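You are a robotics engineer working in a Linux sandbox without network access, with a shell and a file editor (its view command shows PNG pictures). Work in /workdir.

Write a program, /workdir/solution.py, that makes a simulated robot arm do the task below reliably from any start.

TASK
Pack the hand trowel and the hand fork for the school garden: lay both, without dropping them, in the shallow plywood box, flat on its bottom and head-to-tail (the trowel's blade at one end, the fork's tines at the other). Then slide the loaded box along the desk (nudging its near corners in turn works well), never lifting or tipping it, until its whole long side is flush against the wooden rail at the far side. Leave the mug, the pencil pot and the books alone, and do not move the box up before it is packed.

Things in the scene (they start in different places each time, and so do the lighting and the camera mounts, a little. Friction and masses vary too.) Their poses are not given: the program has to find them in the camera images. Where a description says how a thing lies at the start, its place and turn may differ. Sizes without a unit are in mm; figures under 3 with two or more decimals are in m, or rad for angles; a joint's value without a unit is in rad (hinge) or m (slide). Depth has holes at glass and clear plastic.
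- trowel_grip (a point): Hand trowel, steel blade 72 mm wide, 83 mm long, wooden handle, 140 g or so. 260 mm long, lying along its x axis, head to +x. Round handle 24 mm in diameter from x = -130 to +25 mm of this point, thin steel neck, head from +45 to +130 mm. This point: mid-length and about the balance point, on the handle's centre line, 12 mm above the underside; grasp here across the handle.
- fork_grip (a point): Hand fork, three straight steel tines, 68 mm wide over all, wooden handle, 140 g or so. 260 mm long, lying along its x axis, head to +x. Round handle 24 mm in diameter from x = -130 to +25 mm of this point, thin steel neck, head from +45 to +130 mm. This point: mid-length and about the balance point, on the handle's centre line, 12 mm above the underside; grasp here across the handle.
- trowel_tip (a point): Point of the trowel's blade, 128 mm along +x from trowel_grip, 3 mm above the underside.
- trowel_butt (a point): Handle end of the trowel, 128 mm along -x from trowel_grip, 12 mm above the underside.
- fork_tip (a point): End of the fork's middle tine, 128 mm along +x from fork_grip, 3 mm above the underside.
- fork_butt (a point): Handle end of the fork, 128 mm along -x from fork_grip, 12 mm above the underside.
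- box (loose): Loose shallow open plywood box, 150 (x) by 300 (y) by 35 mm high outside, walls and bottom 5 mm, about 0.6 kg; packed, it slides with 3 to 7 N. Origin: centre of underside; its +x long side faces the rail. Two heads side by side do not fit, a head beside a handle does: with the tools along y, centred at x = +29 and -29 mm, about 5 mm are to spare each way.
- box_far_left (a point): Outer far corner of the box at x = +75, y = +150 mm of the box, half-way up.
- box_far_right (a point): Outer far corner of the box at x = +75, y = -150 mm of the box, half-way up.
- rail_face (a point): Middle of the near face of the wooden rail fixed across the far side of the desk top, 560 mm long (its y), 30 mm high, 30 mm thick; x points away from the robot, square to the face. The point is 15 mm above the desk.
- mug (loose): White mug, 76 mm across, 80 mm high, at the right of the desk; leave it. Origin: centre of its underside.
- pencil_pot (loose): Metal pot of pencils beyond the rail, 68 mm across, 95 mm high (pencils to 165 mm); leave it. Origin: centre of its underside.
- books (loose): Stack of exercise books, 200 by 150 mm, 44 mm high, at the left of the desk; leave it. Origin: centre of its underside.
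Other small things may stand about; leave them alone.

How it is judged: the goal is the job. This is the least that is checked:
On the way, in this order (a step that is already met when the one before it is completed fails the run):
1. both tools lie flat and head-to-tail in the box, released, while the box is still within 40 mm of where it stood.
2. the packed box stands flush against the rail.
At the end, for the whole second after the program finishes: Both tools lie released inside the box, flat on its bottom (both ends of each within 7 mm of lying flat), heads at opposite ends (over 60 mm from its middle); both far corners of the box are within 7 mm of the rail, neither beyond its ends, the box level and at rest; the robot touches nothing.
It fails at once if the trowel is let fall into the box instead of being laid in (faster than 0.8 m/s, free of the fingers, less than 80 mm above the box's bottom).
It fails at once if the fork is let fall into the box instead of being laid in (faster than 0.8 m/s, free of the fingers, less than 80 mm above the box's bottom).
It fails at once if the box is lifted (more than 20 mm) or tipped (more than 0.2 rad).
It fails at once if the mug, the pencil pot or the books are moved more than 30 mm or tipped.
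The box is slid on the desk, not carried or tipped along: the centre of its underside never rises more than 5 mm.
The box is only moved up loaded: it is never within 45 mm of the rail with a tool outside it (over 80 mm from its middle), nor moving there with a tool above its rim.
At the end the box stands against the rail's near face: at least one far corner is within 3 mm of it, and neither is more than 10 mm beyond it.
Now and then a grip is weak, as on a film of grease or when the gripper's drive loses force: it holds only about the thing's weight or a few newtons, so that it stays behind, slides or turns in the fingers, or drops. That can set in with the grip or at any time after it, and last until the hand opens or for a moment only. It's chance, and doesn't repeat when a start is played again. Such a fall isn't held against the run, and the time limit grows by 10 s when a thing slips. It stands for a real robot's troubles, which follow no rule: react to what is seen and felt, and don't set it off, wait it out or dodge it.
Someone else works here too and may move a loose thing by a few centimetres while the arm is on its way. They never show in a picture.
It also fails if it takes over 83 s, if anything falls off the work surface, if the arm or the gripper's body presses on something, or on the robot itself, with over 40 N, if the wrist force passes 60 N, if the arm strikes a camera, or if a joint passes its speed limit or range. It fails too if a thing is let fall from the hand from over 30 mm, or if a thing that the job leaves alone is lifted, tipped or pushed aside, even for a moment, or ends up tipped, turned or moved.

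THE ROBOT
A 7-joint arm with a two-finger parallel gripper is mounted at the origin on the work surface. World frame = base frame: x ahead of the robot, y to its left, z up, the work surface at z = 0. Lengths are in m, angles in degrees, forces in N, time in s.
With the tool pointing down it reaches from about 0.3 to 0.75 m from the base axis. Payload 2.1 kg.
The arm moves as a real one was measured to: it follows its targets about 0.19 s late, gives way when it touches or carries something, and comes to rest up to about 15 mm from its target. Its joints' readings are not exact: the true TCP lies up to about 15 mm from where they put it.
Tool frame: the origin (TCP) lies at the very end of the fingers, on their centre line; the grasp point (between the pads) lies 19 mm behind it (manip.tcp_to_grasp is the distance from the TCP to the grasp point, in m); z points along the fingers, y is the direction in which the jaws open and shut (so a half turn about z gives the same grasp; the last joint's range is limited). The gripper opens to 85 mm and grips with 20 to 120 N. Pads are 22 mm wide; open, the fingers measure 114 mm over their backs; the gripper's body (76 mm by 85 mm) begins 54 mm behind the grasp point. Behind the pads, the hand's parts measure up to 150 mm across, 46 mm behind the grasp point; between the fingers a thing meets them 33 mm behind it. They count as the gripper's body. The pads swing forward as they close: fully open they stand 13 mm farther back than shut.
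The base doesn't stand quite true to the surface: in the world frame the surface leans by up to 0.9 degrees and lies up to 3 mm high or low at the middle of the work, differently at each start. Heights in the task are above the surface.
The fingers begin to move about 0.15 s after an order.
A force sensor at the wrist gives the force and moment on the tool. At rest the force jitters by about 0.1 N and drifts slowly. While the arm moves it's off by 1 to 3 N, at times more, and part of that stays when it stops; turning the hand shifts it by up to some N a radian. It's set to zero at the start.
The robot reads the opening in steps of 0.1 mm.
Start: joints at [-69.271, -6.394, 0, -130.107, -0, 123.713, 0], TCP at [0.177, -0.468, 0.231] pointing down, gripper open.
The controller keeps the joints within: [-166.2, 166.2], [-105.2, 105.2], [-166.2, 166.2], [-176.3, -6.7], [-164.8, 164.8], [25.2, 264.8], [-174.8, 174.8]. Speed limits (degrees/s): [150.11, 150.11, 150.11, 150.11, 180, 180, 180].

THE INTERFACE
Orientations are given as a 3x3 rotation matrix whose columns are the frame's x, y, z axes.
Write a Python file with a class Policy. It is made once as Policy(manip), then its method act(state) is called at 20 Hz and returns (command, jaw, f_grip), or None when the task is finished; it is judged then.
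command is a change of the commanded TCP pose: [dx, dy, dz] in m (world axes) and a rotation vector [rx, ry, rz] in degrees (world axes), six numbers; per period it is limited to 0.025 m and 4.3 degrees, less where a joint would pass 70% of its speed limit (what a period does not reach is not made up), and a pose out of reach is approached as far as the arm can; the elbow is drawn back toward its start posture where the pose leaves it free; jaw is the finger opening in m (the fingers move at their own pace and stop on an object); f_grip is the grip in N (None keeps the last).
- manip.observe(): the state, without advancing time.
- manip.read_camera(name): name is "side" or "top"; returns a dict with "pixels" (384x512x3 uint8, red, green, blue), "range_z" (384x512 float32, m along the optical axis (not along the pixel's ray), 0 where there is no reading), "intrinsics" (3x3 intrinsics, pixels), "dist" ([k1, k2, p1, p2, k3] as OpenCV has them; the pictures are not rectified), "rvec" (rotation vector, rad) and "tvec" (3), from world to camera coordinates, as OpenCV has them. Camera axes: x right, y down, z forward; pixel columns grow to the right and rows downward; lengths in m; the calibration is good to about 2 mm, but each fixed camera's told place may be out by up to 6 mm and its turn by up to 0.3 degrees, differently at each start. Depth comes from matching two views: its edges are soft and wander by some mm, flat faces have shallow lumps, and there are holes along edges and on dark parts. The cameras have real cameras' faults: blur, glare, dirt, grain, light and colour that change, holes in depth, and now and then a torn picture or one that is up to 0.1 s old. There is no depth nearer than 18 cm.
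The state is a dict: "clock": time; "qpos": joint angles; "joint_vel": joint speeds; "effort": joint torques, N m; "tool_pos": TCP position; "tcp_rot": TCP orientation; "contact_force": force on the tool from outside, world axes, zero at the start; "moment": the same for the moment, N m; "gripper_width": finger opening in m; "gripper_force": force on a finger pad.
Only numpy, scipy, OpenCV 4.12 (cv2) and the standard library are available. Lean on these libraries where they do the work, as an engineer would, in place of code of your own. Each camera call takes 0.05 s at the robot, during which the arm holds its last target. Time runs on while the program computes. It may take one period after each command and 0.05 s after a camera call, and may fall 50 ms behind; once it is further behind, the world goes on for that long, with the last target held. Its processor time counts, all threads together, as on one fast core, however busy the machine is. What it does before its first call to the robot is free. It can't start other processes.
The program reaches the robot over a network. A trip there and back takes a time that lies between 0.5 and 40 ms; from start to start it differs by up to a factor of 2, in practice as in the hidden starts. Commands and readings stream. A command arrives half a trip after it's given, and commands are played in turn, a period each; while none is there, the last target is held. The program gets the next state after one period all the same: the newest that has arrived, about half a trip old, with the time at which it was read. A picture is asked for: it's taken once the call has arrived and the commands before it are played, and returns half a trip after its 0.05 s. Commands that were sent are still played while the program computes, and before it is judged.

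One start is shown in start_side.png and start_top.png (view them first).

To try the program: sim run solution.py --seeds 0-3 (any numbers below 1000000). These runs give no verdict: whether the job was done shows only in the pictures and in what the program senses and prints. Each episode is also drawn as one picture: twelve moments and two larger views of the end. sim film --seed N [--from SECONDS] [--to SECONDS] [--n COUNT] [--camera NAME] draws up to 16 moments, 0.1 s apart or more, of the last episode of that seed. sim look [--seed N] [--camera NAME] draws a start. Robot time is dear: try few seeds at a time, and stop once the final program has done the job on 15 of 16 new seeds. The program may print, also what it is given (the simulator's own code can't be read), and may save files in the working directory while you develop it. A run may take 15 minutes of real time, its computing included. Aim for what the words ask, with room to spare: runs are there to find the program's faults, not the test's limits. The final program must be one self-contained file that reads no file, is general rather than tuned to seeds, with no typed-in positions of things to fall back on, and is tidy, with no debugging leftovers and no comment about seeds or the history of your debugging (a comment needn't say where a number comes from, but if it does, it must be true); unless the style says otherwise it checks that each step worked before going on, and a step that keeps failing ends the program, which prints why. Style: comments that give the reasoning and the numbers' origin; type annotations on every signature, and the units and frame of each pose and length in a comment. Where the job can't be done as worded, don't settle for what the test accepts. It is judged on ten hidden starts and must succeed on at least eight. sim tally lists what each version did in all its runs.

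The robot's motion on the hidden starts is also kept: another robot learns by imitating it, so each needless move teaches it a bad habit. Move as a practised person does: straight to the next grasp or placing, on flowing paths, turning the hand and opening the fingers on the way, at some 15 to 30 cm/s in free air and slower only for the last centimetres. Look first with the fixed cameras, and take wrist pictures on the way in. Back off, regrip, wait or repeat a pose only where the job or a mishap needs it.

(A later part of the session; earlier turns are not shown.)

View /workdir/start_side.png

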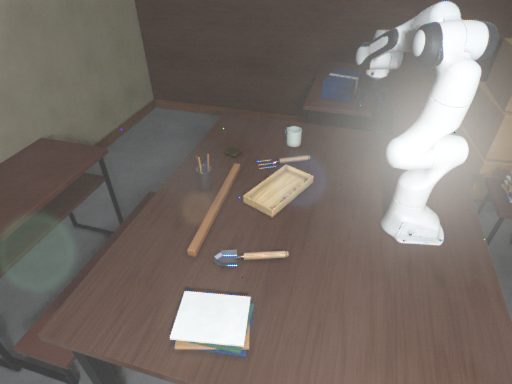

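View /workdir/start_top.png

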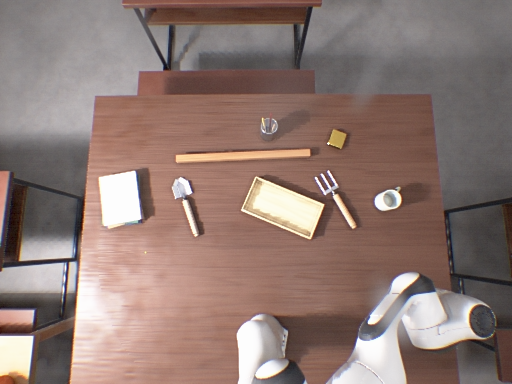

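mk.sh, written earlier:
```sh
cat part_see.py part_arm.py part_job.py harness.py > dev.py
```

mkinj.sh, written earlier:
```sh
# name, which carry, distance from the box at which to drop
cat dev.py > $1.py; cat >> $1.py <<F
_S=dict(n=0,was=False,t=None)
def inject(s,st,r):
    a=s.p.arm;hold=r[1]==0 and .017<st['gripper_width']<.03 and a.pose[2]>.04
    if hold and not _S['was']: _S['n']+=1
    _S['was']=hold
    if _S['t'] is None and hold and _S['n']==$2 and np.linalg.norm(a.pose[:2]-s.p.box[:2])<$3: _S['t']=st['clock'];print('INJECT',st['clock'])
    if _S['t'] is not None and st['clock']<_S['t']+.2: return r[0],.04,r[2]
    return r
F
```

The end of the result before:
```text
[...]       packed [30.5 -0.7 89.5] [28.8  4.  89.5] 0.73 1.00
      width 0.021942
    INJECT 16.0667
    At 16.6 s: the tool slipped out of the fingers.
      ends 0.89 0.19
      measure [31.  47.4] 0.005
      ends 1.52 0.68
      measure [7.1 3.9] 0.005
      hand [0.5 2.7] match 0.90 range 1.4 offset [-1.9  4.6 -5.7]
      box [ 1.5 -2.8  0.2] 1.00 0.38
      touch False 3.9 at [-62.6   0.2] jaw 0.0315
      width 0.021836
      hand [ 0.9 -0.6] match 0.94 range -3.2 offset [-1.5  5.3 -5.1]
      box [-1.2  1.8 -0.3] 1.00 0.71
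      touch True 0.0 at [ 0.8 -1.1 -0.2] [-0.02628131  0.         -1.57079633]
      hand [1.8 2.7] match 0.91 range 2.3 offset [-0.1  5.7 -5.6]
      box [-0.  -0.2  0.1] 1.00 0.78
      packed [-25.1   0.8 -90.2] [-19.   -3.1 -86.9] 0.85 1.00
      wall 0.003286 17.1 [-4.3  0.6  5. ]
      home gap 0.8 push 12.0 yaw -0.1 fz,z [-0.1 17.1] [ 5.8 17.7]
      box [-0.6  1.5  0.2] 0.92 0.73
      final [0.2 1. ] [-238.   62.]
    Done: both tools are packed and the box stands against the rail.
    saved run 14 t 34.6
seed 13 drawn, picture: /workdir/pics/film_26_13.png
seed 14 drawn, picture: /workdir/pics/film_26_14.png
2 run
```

```bash
cd /workdir; cat > t16.py <<'E'
exec(open('lib.py').read())
V=list(views(int(sys.argv[1])));out=[]
for i,(k,nm,f,st,a,v) in enumerate(V[:-2]):
    if nm=='top' and V[i+1][1]=='side' and V[i+1][3]['clock']-st['clock']<.3:
        ts=V[i+2][4]['tools']
        for x in V[i:i+2]: out.append(crop(x[2],x[5],[(Tool(*t).shape(HANDLE_SHAPE),t[0],(0,0,255)) for t in ts],a['box'],5,40,56))
sheet(out[::2]+out[1::2],len(out)//2)
E
python t16.py 15
```

View /workdir/pics/t.png

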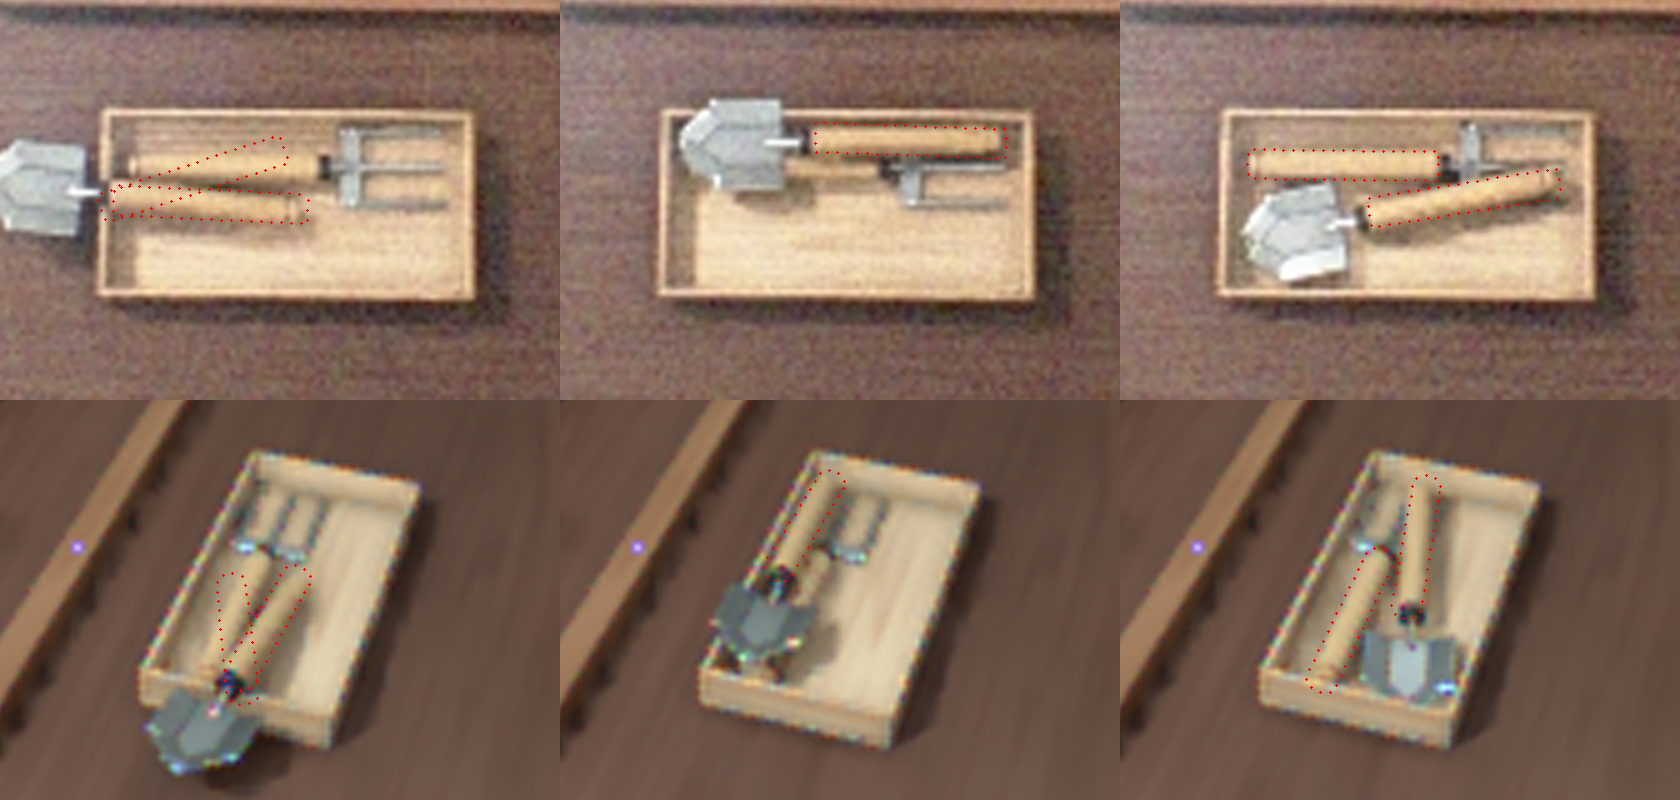

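```bash
cd /workdir && wc -l part_*.py && cat part_see.py
```

```bash
cd /workdir && cat part_arm.py
```

```bash
cd /workdir && cat part_job.py
```

```bash
cd /workdir && cat harness.py mk.sh mkinj.sh; ls; sim tally
```

```text
  416 part_act.py
  184 part_arm.py
  511 part_job.py
  572 part_see.py
 1683 total
"""Pack a trowel and a fork head-to-tail in a box, then slide the box up to the rail.

Units are m, rad, s and N unless a comment says otherwise.  Frames:
  world  the robot's base frame, in which it reports and is commanded;
  desk   the world frame levelled so that the desk top is z = 0, as the side camera sees it.
A "pose" is (x, y, yaw) in the desk frame.  A "hand pose" is (x, y, z, yaw) of the TCP in the
desk frame, fingers pointing down; at yaw 0 the jaws open along y.

The arm's readings and the cameras' mounts are each out by more than the box has to spare, so
the side camera measures the fingers and their target in one picture, and touch gives the height.
"""
from __future__ import annotations

from dataclasses import dataclass
from itertools import product
from typing import Any, Callable, Generator, Optional

import cv2
import numpy as np
from scipy.spatial import ConvexHull
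from scipy.spatial.transform import Rotation

cv2.setNumThreads(1)  # all threads' time is charged, so more of them gain nothing

Array = np.ndarray

# ---- Sizes from the task sheet (m, each in the thing's own frame) ----
BOX_HALF = np.array([0.075, 0.150])
BOX_HEIGHT = 0.035
PLY = 0.005                      # walls and bottom
RAIL_HALF = np.array([0.015, 0.280])
RAIL_HEIGHT = 0.030
HANDLE_RADIUS = 0.012
HANDLE_SPAN = (-0.130, 0.025)    # along the tool, from its grip point
HEAD_SPAN = (0.045, 0.130)
HEAD_HALF = 0.036                # the trowel's; the fork is 2 mm less, so both are treated alike
FINGER = 0.0145                  # thickness: (114 - 85) / 2 mm
PAD_HALF = 0.011

# The part of the desk that is searched (desk frame): the arm's reach plus a tool's length.
AREA_X, AREA_Y = (0.20, 0.92), (-0.64, 0.64)
AREA_MIDDLE = np.array([np.mean(AREA_X), np.mean(AREA_Y), 0.0])
CELL = 0.005                     # of the search maps; a pixel covers about 4 mm of desk
TALL = 0.055                     # above the rim plus depth noise: this hides what lies behind it
EDGE = 0.1                       # least vote of a real edge: a step of about 6 % in a cue
GOOD_MATCH = 0.6                 # share of an outline on edges; true fits reach 0.8 or more


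class Mishap(Exception):
    """A step did not work; the message says how."""


# =============================== Geometry ===============================

def wrap(angle: float, period: float = 2 * np.pi) -> float:
    """The equivalent angle nearest to zero (rad)."""
    return (angle + period / 2) % period - period / 2


def turn(yaw: float) -> Array:
    """Rotation by yaw (rad) in the desk plane, 2 x 2."""
    return np.array([[np.cos(yaw), -np.sin(yaw)], [np.sin(yaw), np.cos(yaw)]])


def to_desk(pose: Array, points: Any) -> Array:
    """Points (m; x, y and perhaps z) from a thing's own frame to the desk frame."""
    out = np.array(points, float)
    out[..., :2] = out[..., :2] @ turn(pose[2]).T + pose[:2]
    return out


def to_own(pose: Array, points: Any) -> Array:
    """Points (m; x, y and perhaps z) from the desk frame to a thing's own frame."""
    out = np.array(points, float)
    out[..., :2] = (out[..., :2] - pose[:2]) @ turn(pose[2])
    return out


def compose(frame: Array, pose: Any) -> Array:
    """A pose given in a thing's own frame, in the desk frame."""
    return np.r_[to_desk(frame, pose[:2]), frame[2] + pose[2]]


def relative(frame: Array, pose: Array) -> Array:
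    """A desk-frame pose in a thing's own frame."""
    return np.r_[to_own(frame, pose[:2]), wrap(pose[2] - frame[2])]


def apart(a: Array, b: Array) -> float:
    """How far (m) two poses put a thing's ends from each other, at most."""
    return float(np.linalg.norm(a[:2] - b[:2]) + HEAD_SPAN[1] * abs(wrap(a[2] - b[2])))


def block(xs: Any, ys: Any, zs: Any) -> Array:
    """Corners (m) of the block that spans the given ranges."""
    return np.array(list(product(xs, ys, zs)), float)


def both(half: float) -> tuple[float, float]:
    """The range from -half to +half."""
    return -half, half


# Shapes are lists of convex parts, each given by its corners (m, own frame).
_RING = np.linspace(0, 2 * np.pi, 16, endpoint=False)
BOX_SHAPE = [block(both(BOX_HALF[0]), both(BOX_HALF[1]), (0, BOX_HEIGHT))]
RAIL_SHAPE = [block(both(RAIL_HALF[0]), both(RAIL_HALF[1]), (0, RAIL_HEIGHT))]
HANDLE_SHAPE = [np.array([(x, HANDLE_RADIUS * np.cos(a), HANDLE_RADIUS * (1 + np.sin(a)))
                          for x in HANDLE_SPAN for a in _RING])]
# The arm's last link with some margin, in the frame of hand_shape: it hides the gripper's top.
WRIST = np.array([(0.05 * np.cos(a), 0.05 * np.sin(a), z) for a in _RING for z in (0.18, 0.28)])


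def pad_swing(width: float) -> float:
    """How far (m) the fingertips stand behind the TCP at an opening (m).

    They hang on 57 mm links that stand upright at 10 mm; that gives the sheet's 13 to 14 mm.
    """
    return 0.057 - float(np.sqrt(0.057 ** 2 - (width / 2 - 0.005) ** 2))


def hand_shape(width: float) -> list[Array]:
    """The gripper at an opening (m): origin at the TCP, z up.  Measured from close-up pictures."""
    gap, tip = width / 2, pad_swing(width)

    def link(start: tuple[float, float], end: tuple[float, float], half_x: float) -> Array:
        """A bar 12 mm thick between two pivots (y, z)."""
        return np.array([(x, y + 0.006 * np.cos(a), z + 0.006 * np.sin(a))
                         for x in both(half_x) for y, z in (start, end) for a in _RING[::2]])

    knuckle, heel = (gap + 0.008, tip + 0.045), (gap + 0.0265, tip + 0.051)
    finger = [np.vstack([block(both(PAD_HALF), (gap, gap + 0.0075), (tip, tip + 0.045)),
                         block(both(0.007), [gap + FINGER], (tip + 0.010, tip + 0.045))]),
              link(knuckle, (0.013, 0.104), 0.019),
              link(knuckle, heel, 0.014),
              link(heel, (0.058 + width / 12, 0.090 + 0.27 * width), 0.014)]
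    palm = np.vstack([block(both(0.014), both(half), [z])
                      for half, z in ((0.016, 0.073), (0.040, 0.106), (0.036, 0.125))])
    barrel = np.array([(0.0375 * np.cos(a), 0.0375 * np.sin(a), z)
                       for a in _RING for z in (0.127, 0.175)])
    return finger + [part * (1, -1, 1) for part in finger] + [palm, barrel]


# =============================== Seeing ===============================

def levelling(normal: Array) -> Array:
    """The smallest rotation that stands a plane's normal upright."""
    return Rotation.align_vectors([[0.0, 0.0, 1.0]], [normal])[0].as_matrix()


class Camera:
    """A fixed camera, with its told pose corrected so that the desk it sees is z = 0."""

    def __init__(self, shot: dict[str, Any]) -> None:
        self.matrix = np.array(shot["intrinsics"], float)
        self.dist = np.array(shot["dist"], float).ravel()
        self.rot = cv2.Rodrigues(np.array(shot["rvec"], float))[0].T  # camera axes, desk frame
        self.place = -self.rot @ np.ravel(shot["tvec"])               # m, desk frame
        depth = shot["range_z"]
        flat = cv2.initInverseRectificationMap(self.matrix, self.dist, None, np.eye(3),
                                               depth.shape[::-1], cv2.CV_32FC2)[0]
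        self.rays = np.dstack([flat, np.ones_like(depth)])            # camera frame, z = 1

        # Fit the desk top, dropping whatever stands on it a little more at each pass.
        cloud = (self.rays * depth[..., None])[::3, ::3].reshape(-1, 3) @ self.rot.T + self.place
        cloud -= AREA_MIDDLE
        cloud = cloud[(np.abs(cloud) < (np.ptp(AREA_X) / 2, np.ptp(AREA_Y) / 2, 0.03)).all(1)]
        design = np.c_[cloud[:, :2], np.ones(len(cloud))]
        keep = np.ones(len(cloud), bool)
        for limit in (0.015, 0.009, 0.007, 0.007):  # ends at about twice the depth noise
            plane = np.linalg.lstsq(design[keep], cloud[keep, 2], rcond=None)[0]
            keep = np.abs(design @ plane - cloud[:, 2]) < limit
        self.desk_normal = np.array([-plane[0], -plane[1], 1.0])      # world frame
        level = levelling(self.desk_normal)
        self.rot = level @ self.rot
        self.place = level @ (self.place - AREA_MIDDLE - (0, 0, plane[2])) + AREA_MIDDLE
        self.sink = (self.rays @ self.rot[2]).astype(np.float32)      # z gained per m of depth

    def project(self, points: Array) -> Array:
        """Pixels (column, row) of points (m, desk frame).

        Written out because cv2.projectPoints also builds a Jacobian, too slow for whole maps.
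        """
        local = (points - self.place) @ self.rot
        x, y = local[..., 0] / local[..., 2], local[..., 1] / local[..., 2]
        k1, k2, p1, p2, k3 = self.dist
        r2 = x * x + y * y
        gain = 1 + r2 * (k1 + r2 * (k2 + r2 * k3))
        bent = np.stack([x * gain + 2 * p1 * x * y + p2 * (r2 + 2 * x * x),
                         y * gain + 2 * p2 * x * y + p1 * (r2 + 2 * y * y)], -1)
        return (bent * np.diag(self.matrix)[:2] + self.matrix[:2, 2]).astype(np.float32)

    def outline(self, parts: list[Array]) -> tuple[Array, Array]:
        """Points (m, desk frame) 2 pixels apart on a shape's outline, and its outward normals
        there (image axes).  The parts are given in the desk frame."""
        hulls, points, normals, owner = [], [], [], []
        for index, part in enumerate(parts):
            pixels = self.project(part)
            order = cv2.convexHull(pixels, returnPoints=False).ravel()
            ring, corners = pixels[order], part[order]
            edge = np.roll(ring, -1, 0) - ring
            length = np.linalg.norm(edge, axis=1) + 1e-9
            outward = np.c_[edge[:, 1], -edge[:, 0]] / length[:, None]
            ends = np.cumsum(length)
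            along = np.arange(1.0, ends[-1], 2.0)
            side = np.searchsorted(ends, along)
            share = (1 - (ends[side] - along) / length[side])[:, None]
            points.append(corners[side] * (1 - share) + np.roll(corners, -1, 0)[side] * share)
            normals.append(outward[side])
            owner.append(np.full(len(side), index))
            hulls.append((outward, np.sum(outward * ring, 1)))
        points, normals, owner = np.vstack(points), np.vstack(normals), np.concatenate(owner)
        outside = self.project(points) + normals  # an edge needs a pixel of background to show
        free = np.ones(len(points), bool)
        for index, (outward, reach) in enumerate(hulls):
            free &= (owner == index) | ((outside @ outward.T - reach).max(1) > 0)
        return points[free], normals[free].astype(np.float32)


def sample(image: Array, pixels: Array) -> Array:
    """An image's values at a 2-D array of pixel positions."""
    return cv2.remap(image, pixels, None, cv2.INTER_LINEAR, borderMode=cv2.BORDER_REPLICATE)


@dataclass
class Fit:
    """Where an outline fitted best."""
    pose: Array    # desk frame
    match: float   # share of the visible outline that lies on an edge of the right sign
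    seen: float    # share of the outline that is not hidden


class View:
    """One picture, as per-pixel cues."""

    def __init__(self, camera: Camera, shot: dict[str, Any]) -> None:
        self.camera = camera
        self.depth = shot["range_z"]
        valid = (self.depth > 0).astype(np.float32)
        raw = (self.depth * camera.sink + np.float32(camera.place[2])) * valid
        # Height above the desk (m), with small holes filled from their neighbours.
        self.height = cv2.blur(raw, (3, 3)) / np.maximum(cv2.blur(valid, (3, 3)), 0.1)
        self.hidden = cv2.dilate((self.height > TALL).astype(np.uint8), np.ones((7, 7), np.uint8))
        self.red, self.green, self.blue = cv2.split(shot["pixels"].astype(np.float32))

    def wood(self) -> Array:
        """High on pale wood.  Taking off half the blue halves white glare, and the logarithm
        makes an edge as strong in dim light as in bright."""
        return cv2.log(np.maximum(self.green - 0.5 * self.blue, 0) + 15)

    def steel(self) -> Array:
        """High on grey things: desk, box and handles all lack blue."""
        return cv2.log((self.blue + 15) / (self.red + 15))

    def gripper(self) -> Array:
        """High on the gripper, which is dark and, even where it glints, not reddish."""
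        return -cv2.log(np.maximum(self.red - 0.6 * self.blue, 0) + 15)

    def cover(self, parts: list[Array], margin: int = 0) -> Array:
        """Mask of the pixels that parts (m, desk frame) take up, with a margin (pixels)."""
        mask = np.zeros_like(self.hidden)
        for part in parts:
            hull = cv2.convexHull(self.camera.project(part))
            cv2.fillConvexPoly(mask, np.round(hull * 16).astype(np.int32), 1, shift=4)
        return cv2.dilate(mask, np.ones((2 * margin + 1,) * 2, np.uint8))

    def rates(self, pose: Array, own: Array) -> tuple[Array, Array]:
        """Pixels of a thing's points (m, own frame) at a pose, and their change per unit of x, y
        and yaw."""
        pixels = self.camera.project(to_desk(pose, own))
        moved = [self.camera.project(to_desk(pose + 0.01 * unit, own)) for unit in np.eye(3)]
        return pixels, (np.array(moved) - pixels) * np.float32(100)

    def spread(self, pose: Array, own: Array, reach: float, swing: float,
               step: float) -> tuple[Array, Array]:
        """A grid of poses within reach (m) and swing (rad) of one, between which a thing's points
        (m, own frame) move by step (m), and the points' pixels at each of them."""
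        def ticks(span: float, tick: float) -> Array:
            return tick * np.arange(-round(span / tick), round(span / tick) + 1)

        radius = np.linalg.norm(own[:, :2], axis=1).max()
        moves = np.stack(np.meshgrid(ticks(reach, step), ticks(reach, step),
                                     ticks(swing, step / radius)), -1).reshape(-1, 3)
        pixels, rates = self.rates(pose, own)
        tried = moves.astype(np.float32) @ rates.reshape(3, -1) + pixels.ravel()
        return pose + moves, tried.reshape(len(moves), -1, 2)

    def fit(self, cue: Array, shape: list[Array], pose: Array, reach: float, swing: float,
            hidden: Array, lit: Optional[Array] = None) -> Fit:
        """Move a shape by up to reach (m) and swing (rad) from a pose until its outline lies
        where the cue falls off outward most steeply, leaving out the hidden pixels.

        lit is the shape's top face.  Its outline counts as well, because the edge is there and
        not at the foot when a side is in shade.
        """
        clear = 1 - hidden.astype(np.float32)
        for step, blur, count in ((0.008, 1.5, 48), (0.0027, 0.8, 220)):  # m, pixels, points
            points, normals = self.camera.outline([to_desk(pose, part) for part in shape])
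            outer = len(points)
            if lit is not None and step < 0.005:  # in the wide search it would settle on the foot
                face = self.camera.outline([to_desk(pose, lit)])
                points, normals = np.vstack([points, face[0]]), np.vstack([normals, face[1]])
            stride = len(points) // count + 1
            own, normals = to_own(pose, points[::stride]), normals[::stride]
            smooth = cv2.GaussianBlur(cue, (0, 0), blur)
            slope = [cv2.Sobel(smooth, -1, *order, scale=-1 / 8) for order in ((1, 0), (0, 1))]
            # The square root keeps a few very strong edges from outvoting the rest.
            weight = clear / cv2.sqrt(cv2.magnitude(*slope) + 0.03)
            edges = cv2.merge([slope[0] * weight, slope[1] * weight])
            poses, tried = self.spread(pose, own, reach, swing, step)
            votes = sample(edges, tried).reshape(len(poses), -1) @ normals.ravel()
            pose = poses[np.argmax(votes)]
            reach, swing = min(reach, 0.006), min(swing, 0.04)

        # Find each point's edge along its normal, to a fraction of a pixel.
        pixels, rates = self.rates(pose, own)
        offsets = np.linspace(-2, 2, 17, dtype=np.float32)
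        lines = pixels[:, None] + offsets[:, None] * normals[:, None]
        profile = np.sum(sample(edges, lines) * normals[:, None], -1)
        peak = np.maximum(profile - 0.8 * profile.max(1, keepdims=True), 0) + 1e-9
        found = peak @ offsets / peak.sum(1)
        visible = sample(clear, lines).min(1) > 0.5
        good = visible & (profile.max(1) > EDGE) & (np.abs(found) < 1.5)

        # Bright things bloom by up to a pixel, which would pull a half-hidden outline aside, so
        # the bloom is solved for with the pose.  A weak prior holds what the edges leave open.
        scale = np.array([0.004, 0.004, 0.03 * (swing > 0), 0.5])  # m, m, rad, pixels
        design = np.c_[np.sum(rates * normals, -1).T, np.ones(len(own))][good] * scale
        trust, move = np.ones(good.sum()), np.zeros(4)
        for _ in range(4):  # Cauchy weights, since a shadow's edge can pass for the thing's
            move = np.linalg.solve((design.T * trust) @ design + 0.5 * np.eye(4),
                                   (design.T * trust) @ found[good])
            trust = 1 / (1 + ((design @ move - found[good]) / 0.5) ** 2)
        whole = np.arange(len(own)) * stride < outer
        match = max(good[part].sum() / max(visible[part].sum(), 1) for part in (whole, ~whole))
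        return Fit(pose + (move * scale)[:3], match, visible[whole].mean())

    def range_error(self, parts: list[Array]) -> Optional[float]:
        """How much farther (m) the depth puts the inner pixels of parts (desk frame) than the
        parts themselves are; None if too few of them have a reading."""
        inner = cv2.erode(self.cover(parts), np.ones((5, 5), np.uint8)) & (self.depth > 0)
        rays = self.camera.rays[inner > 0] @ self.camera.rot.T
        expected = np.full(len(rays), np.inf)
        for part in parts:
            faces = ConvexHull(part).equations
            rate = rays @ faces[:, :3].T
            hit = -(faces[:, :3] @ self.camera.place + faces[:, 3]) / np.where(rate, rate, 1e-9)
            enter = np.where(rate < 0, hit, 0).max(1)
            leave = np.where(rate > 0, hit, np.inf).min(1)
            expected = np.where(enter < leave, np.minimum(expected, enter), expected)
        error = self.depth[inner > 0] - expected
        error = error[np.abs(error) < 0.03]  # the rest is background, or the wrist in front
        return float(np.median(error)) if len(error) > 25 else None

    def plan(self, cue: Array, level: float) -> Array:
        """A cue laid out on a map of the desk (rows x, columns y) at a height (m)."""
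        return sample(cue, self.camera.project(np.dstack([GRID, np.full(GRID.shape[:2], level)])))


GRID = np.stack(np.meshgrid(np.arange(*AREA_X, CELL), np.arange(*AREA_Y, CELL), indexing="ij"), -1)


def dots(xs: Any, ys: Any) -> Array:
    """Every pairing of the given x and y (m), as a list of points."""
    return np.array(list(product(xs, ys)), float)


def search(where: Array, yaws: Array,
           score: Callable[[Callable[[Array, Array], Array]], Array]) -> tuple[Array, Array]:
    """Try a template at the marked map cells and at each yaw (rad).

    score is handed mean(chart, points), which averages a map over points (m) of the template's
    own frame for every cell at once.  Returns poses (desk frame) and their scores, best first.
    """
    cells = np.argwhere(where)[:, ::-1].astype(np.float32)
    if not len(cells):
        raise Mishap("the desk looks empty")
    scores = []
    for yaw in yaws:
        def mean(chart: Array, points: Array) -> Array:
            shifts = (points @ turn(yaw).T / CELL)[:, ::-1].astype(np.float32)
            return sample(chart, shifts[:, None] + cells).mean(0)
        scores.append(score(mean))
    scores = np.array(scores)
    poses, best = np.c_[GRID[where], yaws[scores.argmax(0)]], scores.max(0)
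    order = np.argsort(-best)
    return poses[order], best[order]


def wall_distance(box: Array, points: Array) -> Array:
    """Signed distance (m, negative inside) of desk-frame points from the box's mid-wall line."""
    return (np.abs(to_own(box, points)[..., :2]) - (BOX_HALF - PLY / 2)).max(-1)


def find_rail(view: View) -> Array:
    """Pose of the rail's middle, x pointing away from the robot: a long ridge 30 mm high."""
    height = view.plan(view.height, RAIL_HEIGHT)
    along = np.linspace(-0.27, 0.27, 16)
    poses, scores = search(
        (height > 0.02) & (height < 0.04), np.radians(np.arange(-45, 45, 1.5)),
        lambda mean: mean(np.minimum(height, RAIL_HEIGHT), dots([0], along))
        - mean(np.minimum(height, RAIL_HEIGHT), dots(both(0.03), along)))
    if scores[0] < 0.012:
        raise Mishap("the rail is not to be seen")
    fit = view.fit(view.wood(), RAIL_SHAPE, poses[0], 0.03, 0.03, view.hidden)
    return fit.pose if fit.match > GOOD_MATCH else poses[0]  # in glare, depth alone must do


def fit_box(view: View, rail: Array, box: Array, reach: float, swing: float) -> Fit:
    """Refit the box within reach (m) and swing (rad) of a pose."""
    # The rail's far edge would pass for the box's when the two stand together.
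    far_edge = to_desk(rail, block((0.010, RAIL_HALF[0]), both(RAIL_HALF[1]), [RAIL_HEIGHT]))
    return view.fit(view.wood(), BOX_SHAPE, box, reach, swing,
                    view.hidden | view.cover([far_edge], 2), BOX_SHAPE[0][1::2])


def find_box(view: View, rail: Array) -> Array:
    """Pose of the box, x toward the rail: a raised rim with pale wood inside it."""
    height = view.plan(view.height, BOX_HEIGHT)
    hollow = cv2.blur(height, (11, 11)) < 0.025  # unlike the books, which are as pale
    height = np.minimum(height, 0.02)
    wood = cv2.blur(view.plan(view.wood(), BOX_HEIGHT), (3, 3))
    on_rail = (np.abs(to_own(rail, GRID)) < RAIL_HALF + 0.003).all(-1)
    height[on_rail], wood[on_rail] = 0, np.median(wood)  # or it passes for the box's far wall

    def ring(grow: float) -> Array:
        x, y = BOX_HALF + grow
        return np.vstack([dots(both(x), np.linspace(-y, y, 8)), dots((-x / 2, x / 2), both(y))])

    broad = cv2.blur(wood, (21, 21))
    where = hollow & (broad > np.percentile(broad[hollow], 88))
    where[1::2] = where[:, 1::2] = False
    poses, _ = search(
        where, rail[2] + np.radians(np.arange(-90, 90, 4)),
        lambda mean: 50 * (mean(height, ring(-0.003)) - mean(height, ring(0.018)))
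        + mean(wood, ring(-0.012)) - mean(wood, ring(0.012))
        + 2 * mean(hollow.astype(np.float32), ring(-0.03)))
    fit = fit_box(view, rail, poses[0], 0.016, 0.08)
    if fit.match < GOOD_MATCH:
        raise Mishap("the box is not to be seen")
    return fit.pose


@dataclass(eq=False)
class Tool:
    """Where a tool lies."""
    pose: Array          # of its grip point, desk frame, x toward the head
    lift: float = 0.0    # m, height of its underside there
    slope: float = 0.0   # rise of its axis per length toward the head

    def shape(self, parts: list[Array]) -> list[Array]:
        """Parts of a tool (m, own frame), raised and sloped as this one is."""
        return [part + np.outer(self.lift + self.slope * part[:, 0], (0, 0, 1)) for part in parts]

    def flat(self) -> bool:
        """Whether it lies on the desk or on the box's bottom, not propped on something."""
        return self.slope == 0 and self.lift <= PLY

    def near(self, box: Array) -> bool:
        """Whether its handle is in or over the box."""
        handle = to_desk(self.pose, dots(np.linspace(*HANDLE_SPAN, 5), [0]))
        return bool((wall_distance(box, handle) < 0).any())


def fit_handle(view: View, box: Array, tool: Tool, reach: float, swing: float) -> Fit:
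    """Refit a tool on the desk, within reach (m) and swing (rad), by its handle's outline."""
    return view.fit(view.wood(), tool.shape(HANDLE_SHAPE), tool.pose, reach, swing,
                    view.hidden | view.cover([to_desk(box, BOX_SHAPE[0])], 2))


def match_tool(view: View, tool: Tool, reach: float, swing: float) -> Fit:
    """Refit a tool within reach (m) and swing (rad) where its handle does not stand out, as on
    plywood: by its black ferrule, its steel head and its handle's height.  Good to about 3 mm."""
    dark = -cv2.log(view.green + 15)
    # Steel is darker than the plywood but lighter than the desk.
    steel = view.steel() + (0.3 if tool.lift > 0 else -0.3) * dark
    along = np.linspace(-0.12, 0.01, 8)
    # Per mark: the cue in units of its usual contrast, its weight, points on it, points beside
    # it.  The head's points lie on the fork's crossbar and tines, and so on the blade too.
    marks = ((dark / 0.6, 1, [(0.032, 0, 0.014)],
              [(0.016, 0, 0.014), (0.032, 0.017, 0.01), (0.032, -0.017, 0.01)]),
             (steel / 0.3, 2,
              np.vstack([block([0.053], np.linspace(-0.028, 0.028, 5), [0.007]),
                         block((0.07, 0.085, 0.1), (-0.031, 0, 0.031), [0.005])]),
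              np.vstack([block((0.055, 0.07, 0.085, 0.1), both(0.041), [0.004]),
                         block([0.037], (-0.03, -0.02, 0.02, 0.03), [0.004])])),
             (np.minimum(view.height, tool.lift + 0.05) / 0.016, 1,
              block(along, [0], [0.018]), block(along, both(0.022), [0.012])))
    pose, parts, weights = tool.pose, [], []
    for cue, weight, on, beside in marks:
        own = tool.shape([np.vstack([on, beside])])[0]
        sign = np.repeat((1, -1), (len(on), len(beside)))
        if tool.flat():  # a propped tool may itself be tall enough to count as hiding something
            sign = sign * (sample(view.hidden, view.rates(pose, own)[0][None])[0] == 0)
        if np.sum(sign > 0) >= len(on) / 2 and np.sum(sign < 0) >= len(beside) / 2:
            contrast = sign / np.where(sign > 0, np.sum(sign > 0), np.sum(sign < 0))
            parts.append((cv2.GaussianBlur(cue, (0, 0), 0.6), own, weight * contrast))
            weights.append(weight)
    if not parts:
        return Fit(pose, 0.0, 0.0)
    ends = np.cumsum([len(own) for _, own, _ in parts])
    for step in (0.003, 0.001):
        poses, tried = view.spread(pose, np.vstack([part[1] for part in parts]), reach, swing, step)
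        score = sum(sample(cue, tried[:, end - len(own):end]) @ contrast
                    for (cue, own, contrast), end in zip(parts, ends))
        pose, reach, swing = poses[np.argmax(score)], step, 0.03
    return Fit(pose, score.max() / sum(weights), sum(weights) / sum(mark[1] for mark in marks))


def measure_tool(top: View, side: View, box: Array, pose: Array) -> Tool:
    """Refine a tool's rough pose, and tell from the top view's depth whether it lies flat."""
    def evidence(guess: Array) -> float:
        tool = Tool(guess, ground)
        return sum(fit.match * fit.seen
                   for fit in (match_tool(view, tool, 0.015, 0.06) for view in (top, side)))

    # Glare can white the head out from above, so both cameras say which end it is on.
    ground = PLY if Tool(pose).near(box) else 0.0
    pose = max(pose, compose(pose, (sum(HANDLE_SPAN), 0, np.pi)), key=evidence)
    print('  ends', round(evidence(pose), 2), round(evidence(compose(pose, (sum(HANDLE_SPAN), 0, np.pi))), 2))
    tool = Tool(pose)
    along = np.linspace(-0.115, 0.010, 12)
    strip = to_desk(pose, block(along, np.linspace(-0.012, 0.012, 7), [2 * HANDLE_RADIUS]))
    crest = sample(top.height, top.camera.project(strip)[None]).reshape(len(along), -1).max(1)
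    # The soft depth rounds the handle's 24 mm down to about 21.
    slope, lift = np.polyfit(along, crest - 0.021, 1)
    print('  measure', np.round([lift * 1e3, (lift + slope * along[0]) * 1e3], 1), ground)
    if max(lift, lift + slope * along[0]) > ground + 0.009:  # three times the depth's lumps
        tool.lift, tool.slope = lift, slope
    else:
        tool.lift = ground
    tool.pose = match_tool(top, tool, 0.018, 0.12).pose
    if not tool.near(box):  # on the desk the outline is sharper, in whichever view has more of it
        fit = max((fit_handle(view, box, tool, 0.008, 0.05) for view in (top, side)),
                  key=lambda fit: fit.match * fit.seen)
        if fit.match * fit.seen > GOOD_MATCH:
            tool.pose = fit.pose
    return tool


def find_tools(top: View, side: View, rail: Array, box: Array) -> list[Tool]:
    """The two tools, wherever they lie: a ridge as long as a handle, with steel beyond it."""
    height = top.plan(top.height, 2 * HANDLE_RADIUS)
    blocked = cv2.dilate((height > 0.07).astype(np.uint8), np.ones((5, 5), np.uint8)) > 0
    blocked |= (np.abs(to_own(rail, GRID)) < RAIL_HALF + 0.008).all(-1)
    walls = wall_distance(box, GRID)
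    height[walls < 0] -= PLY
    height[blocked | (np.abs(walls) < 0.008)] = 0  # walls and rail would pass for handles
    relief = np.clip(height, 0, 0.02) / 0.02
    steel = top.plan(top.steel(), PLY)
    steel = np.clip(steel - cv2.blur(steel, (31, 31)), -0.2, 0.3) / 0.3

    middle = np.mean(HANDLE_SPAN)  # the template is centred on the handle
    halves = [np.linspace(0.01, 0.07, 4) * sign for sign in (-1, 1)]
    head = dots(np.array([0.055, 0.075, 0.095]) - middle, (-0.028, 0, 0.028))

    def score(mean: Callable[[Array, Array], Array]) -> Array:
        ridge = np.minimum(*[mean(relief, dots(half, [0])) - mean(relief, dots(half, both(0.025)))
                             for half in halves])
        overrun = mean(relief, dots(both(0.092), [0]))
        return ridge - 0.3 * overrun + 0.5 * mean(steel, head)

    poses, scores = search((relief > 0.5) & (cv2.blur(relief, (13, 13)) < 0.7),
                           np.radians(np.arange(0, 360, 4)), score)
    tools = []
    for _ in range(2):
        if not len(poses) or scores[0] < 0.4:
            raise Mishap("a tool is not to be seen")
        tools.append(measure_tool(top, side, box, compose(poses[0], (-middle, 0, 0))))
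        others = (np.abs(to_own(poses[0], poses[:, :2])) > (0.11, 0.02)).any(1)
        poses, scores = poses[others], scores[others]
    return tools
```

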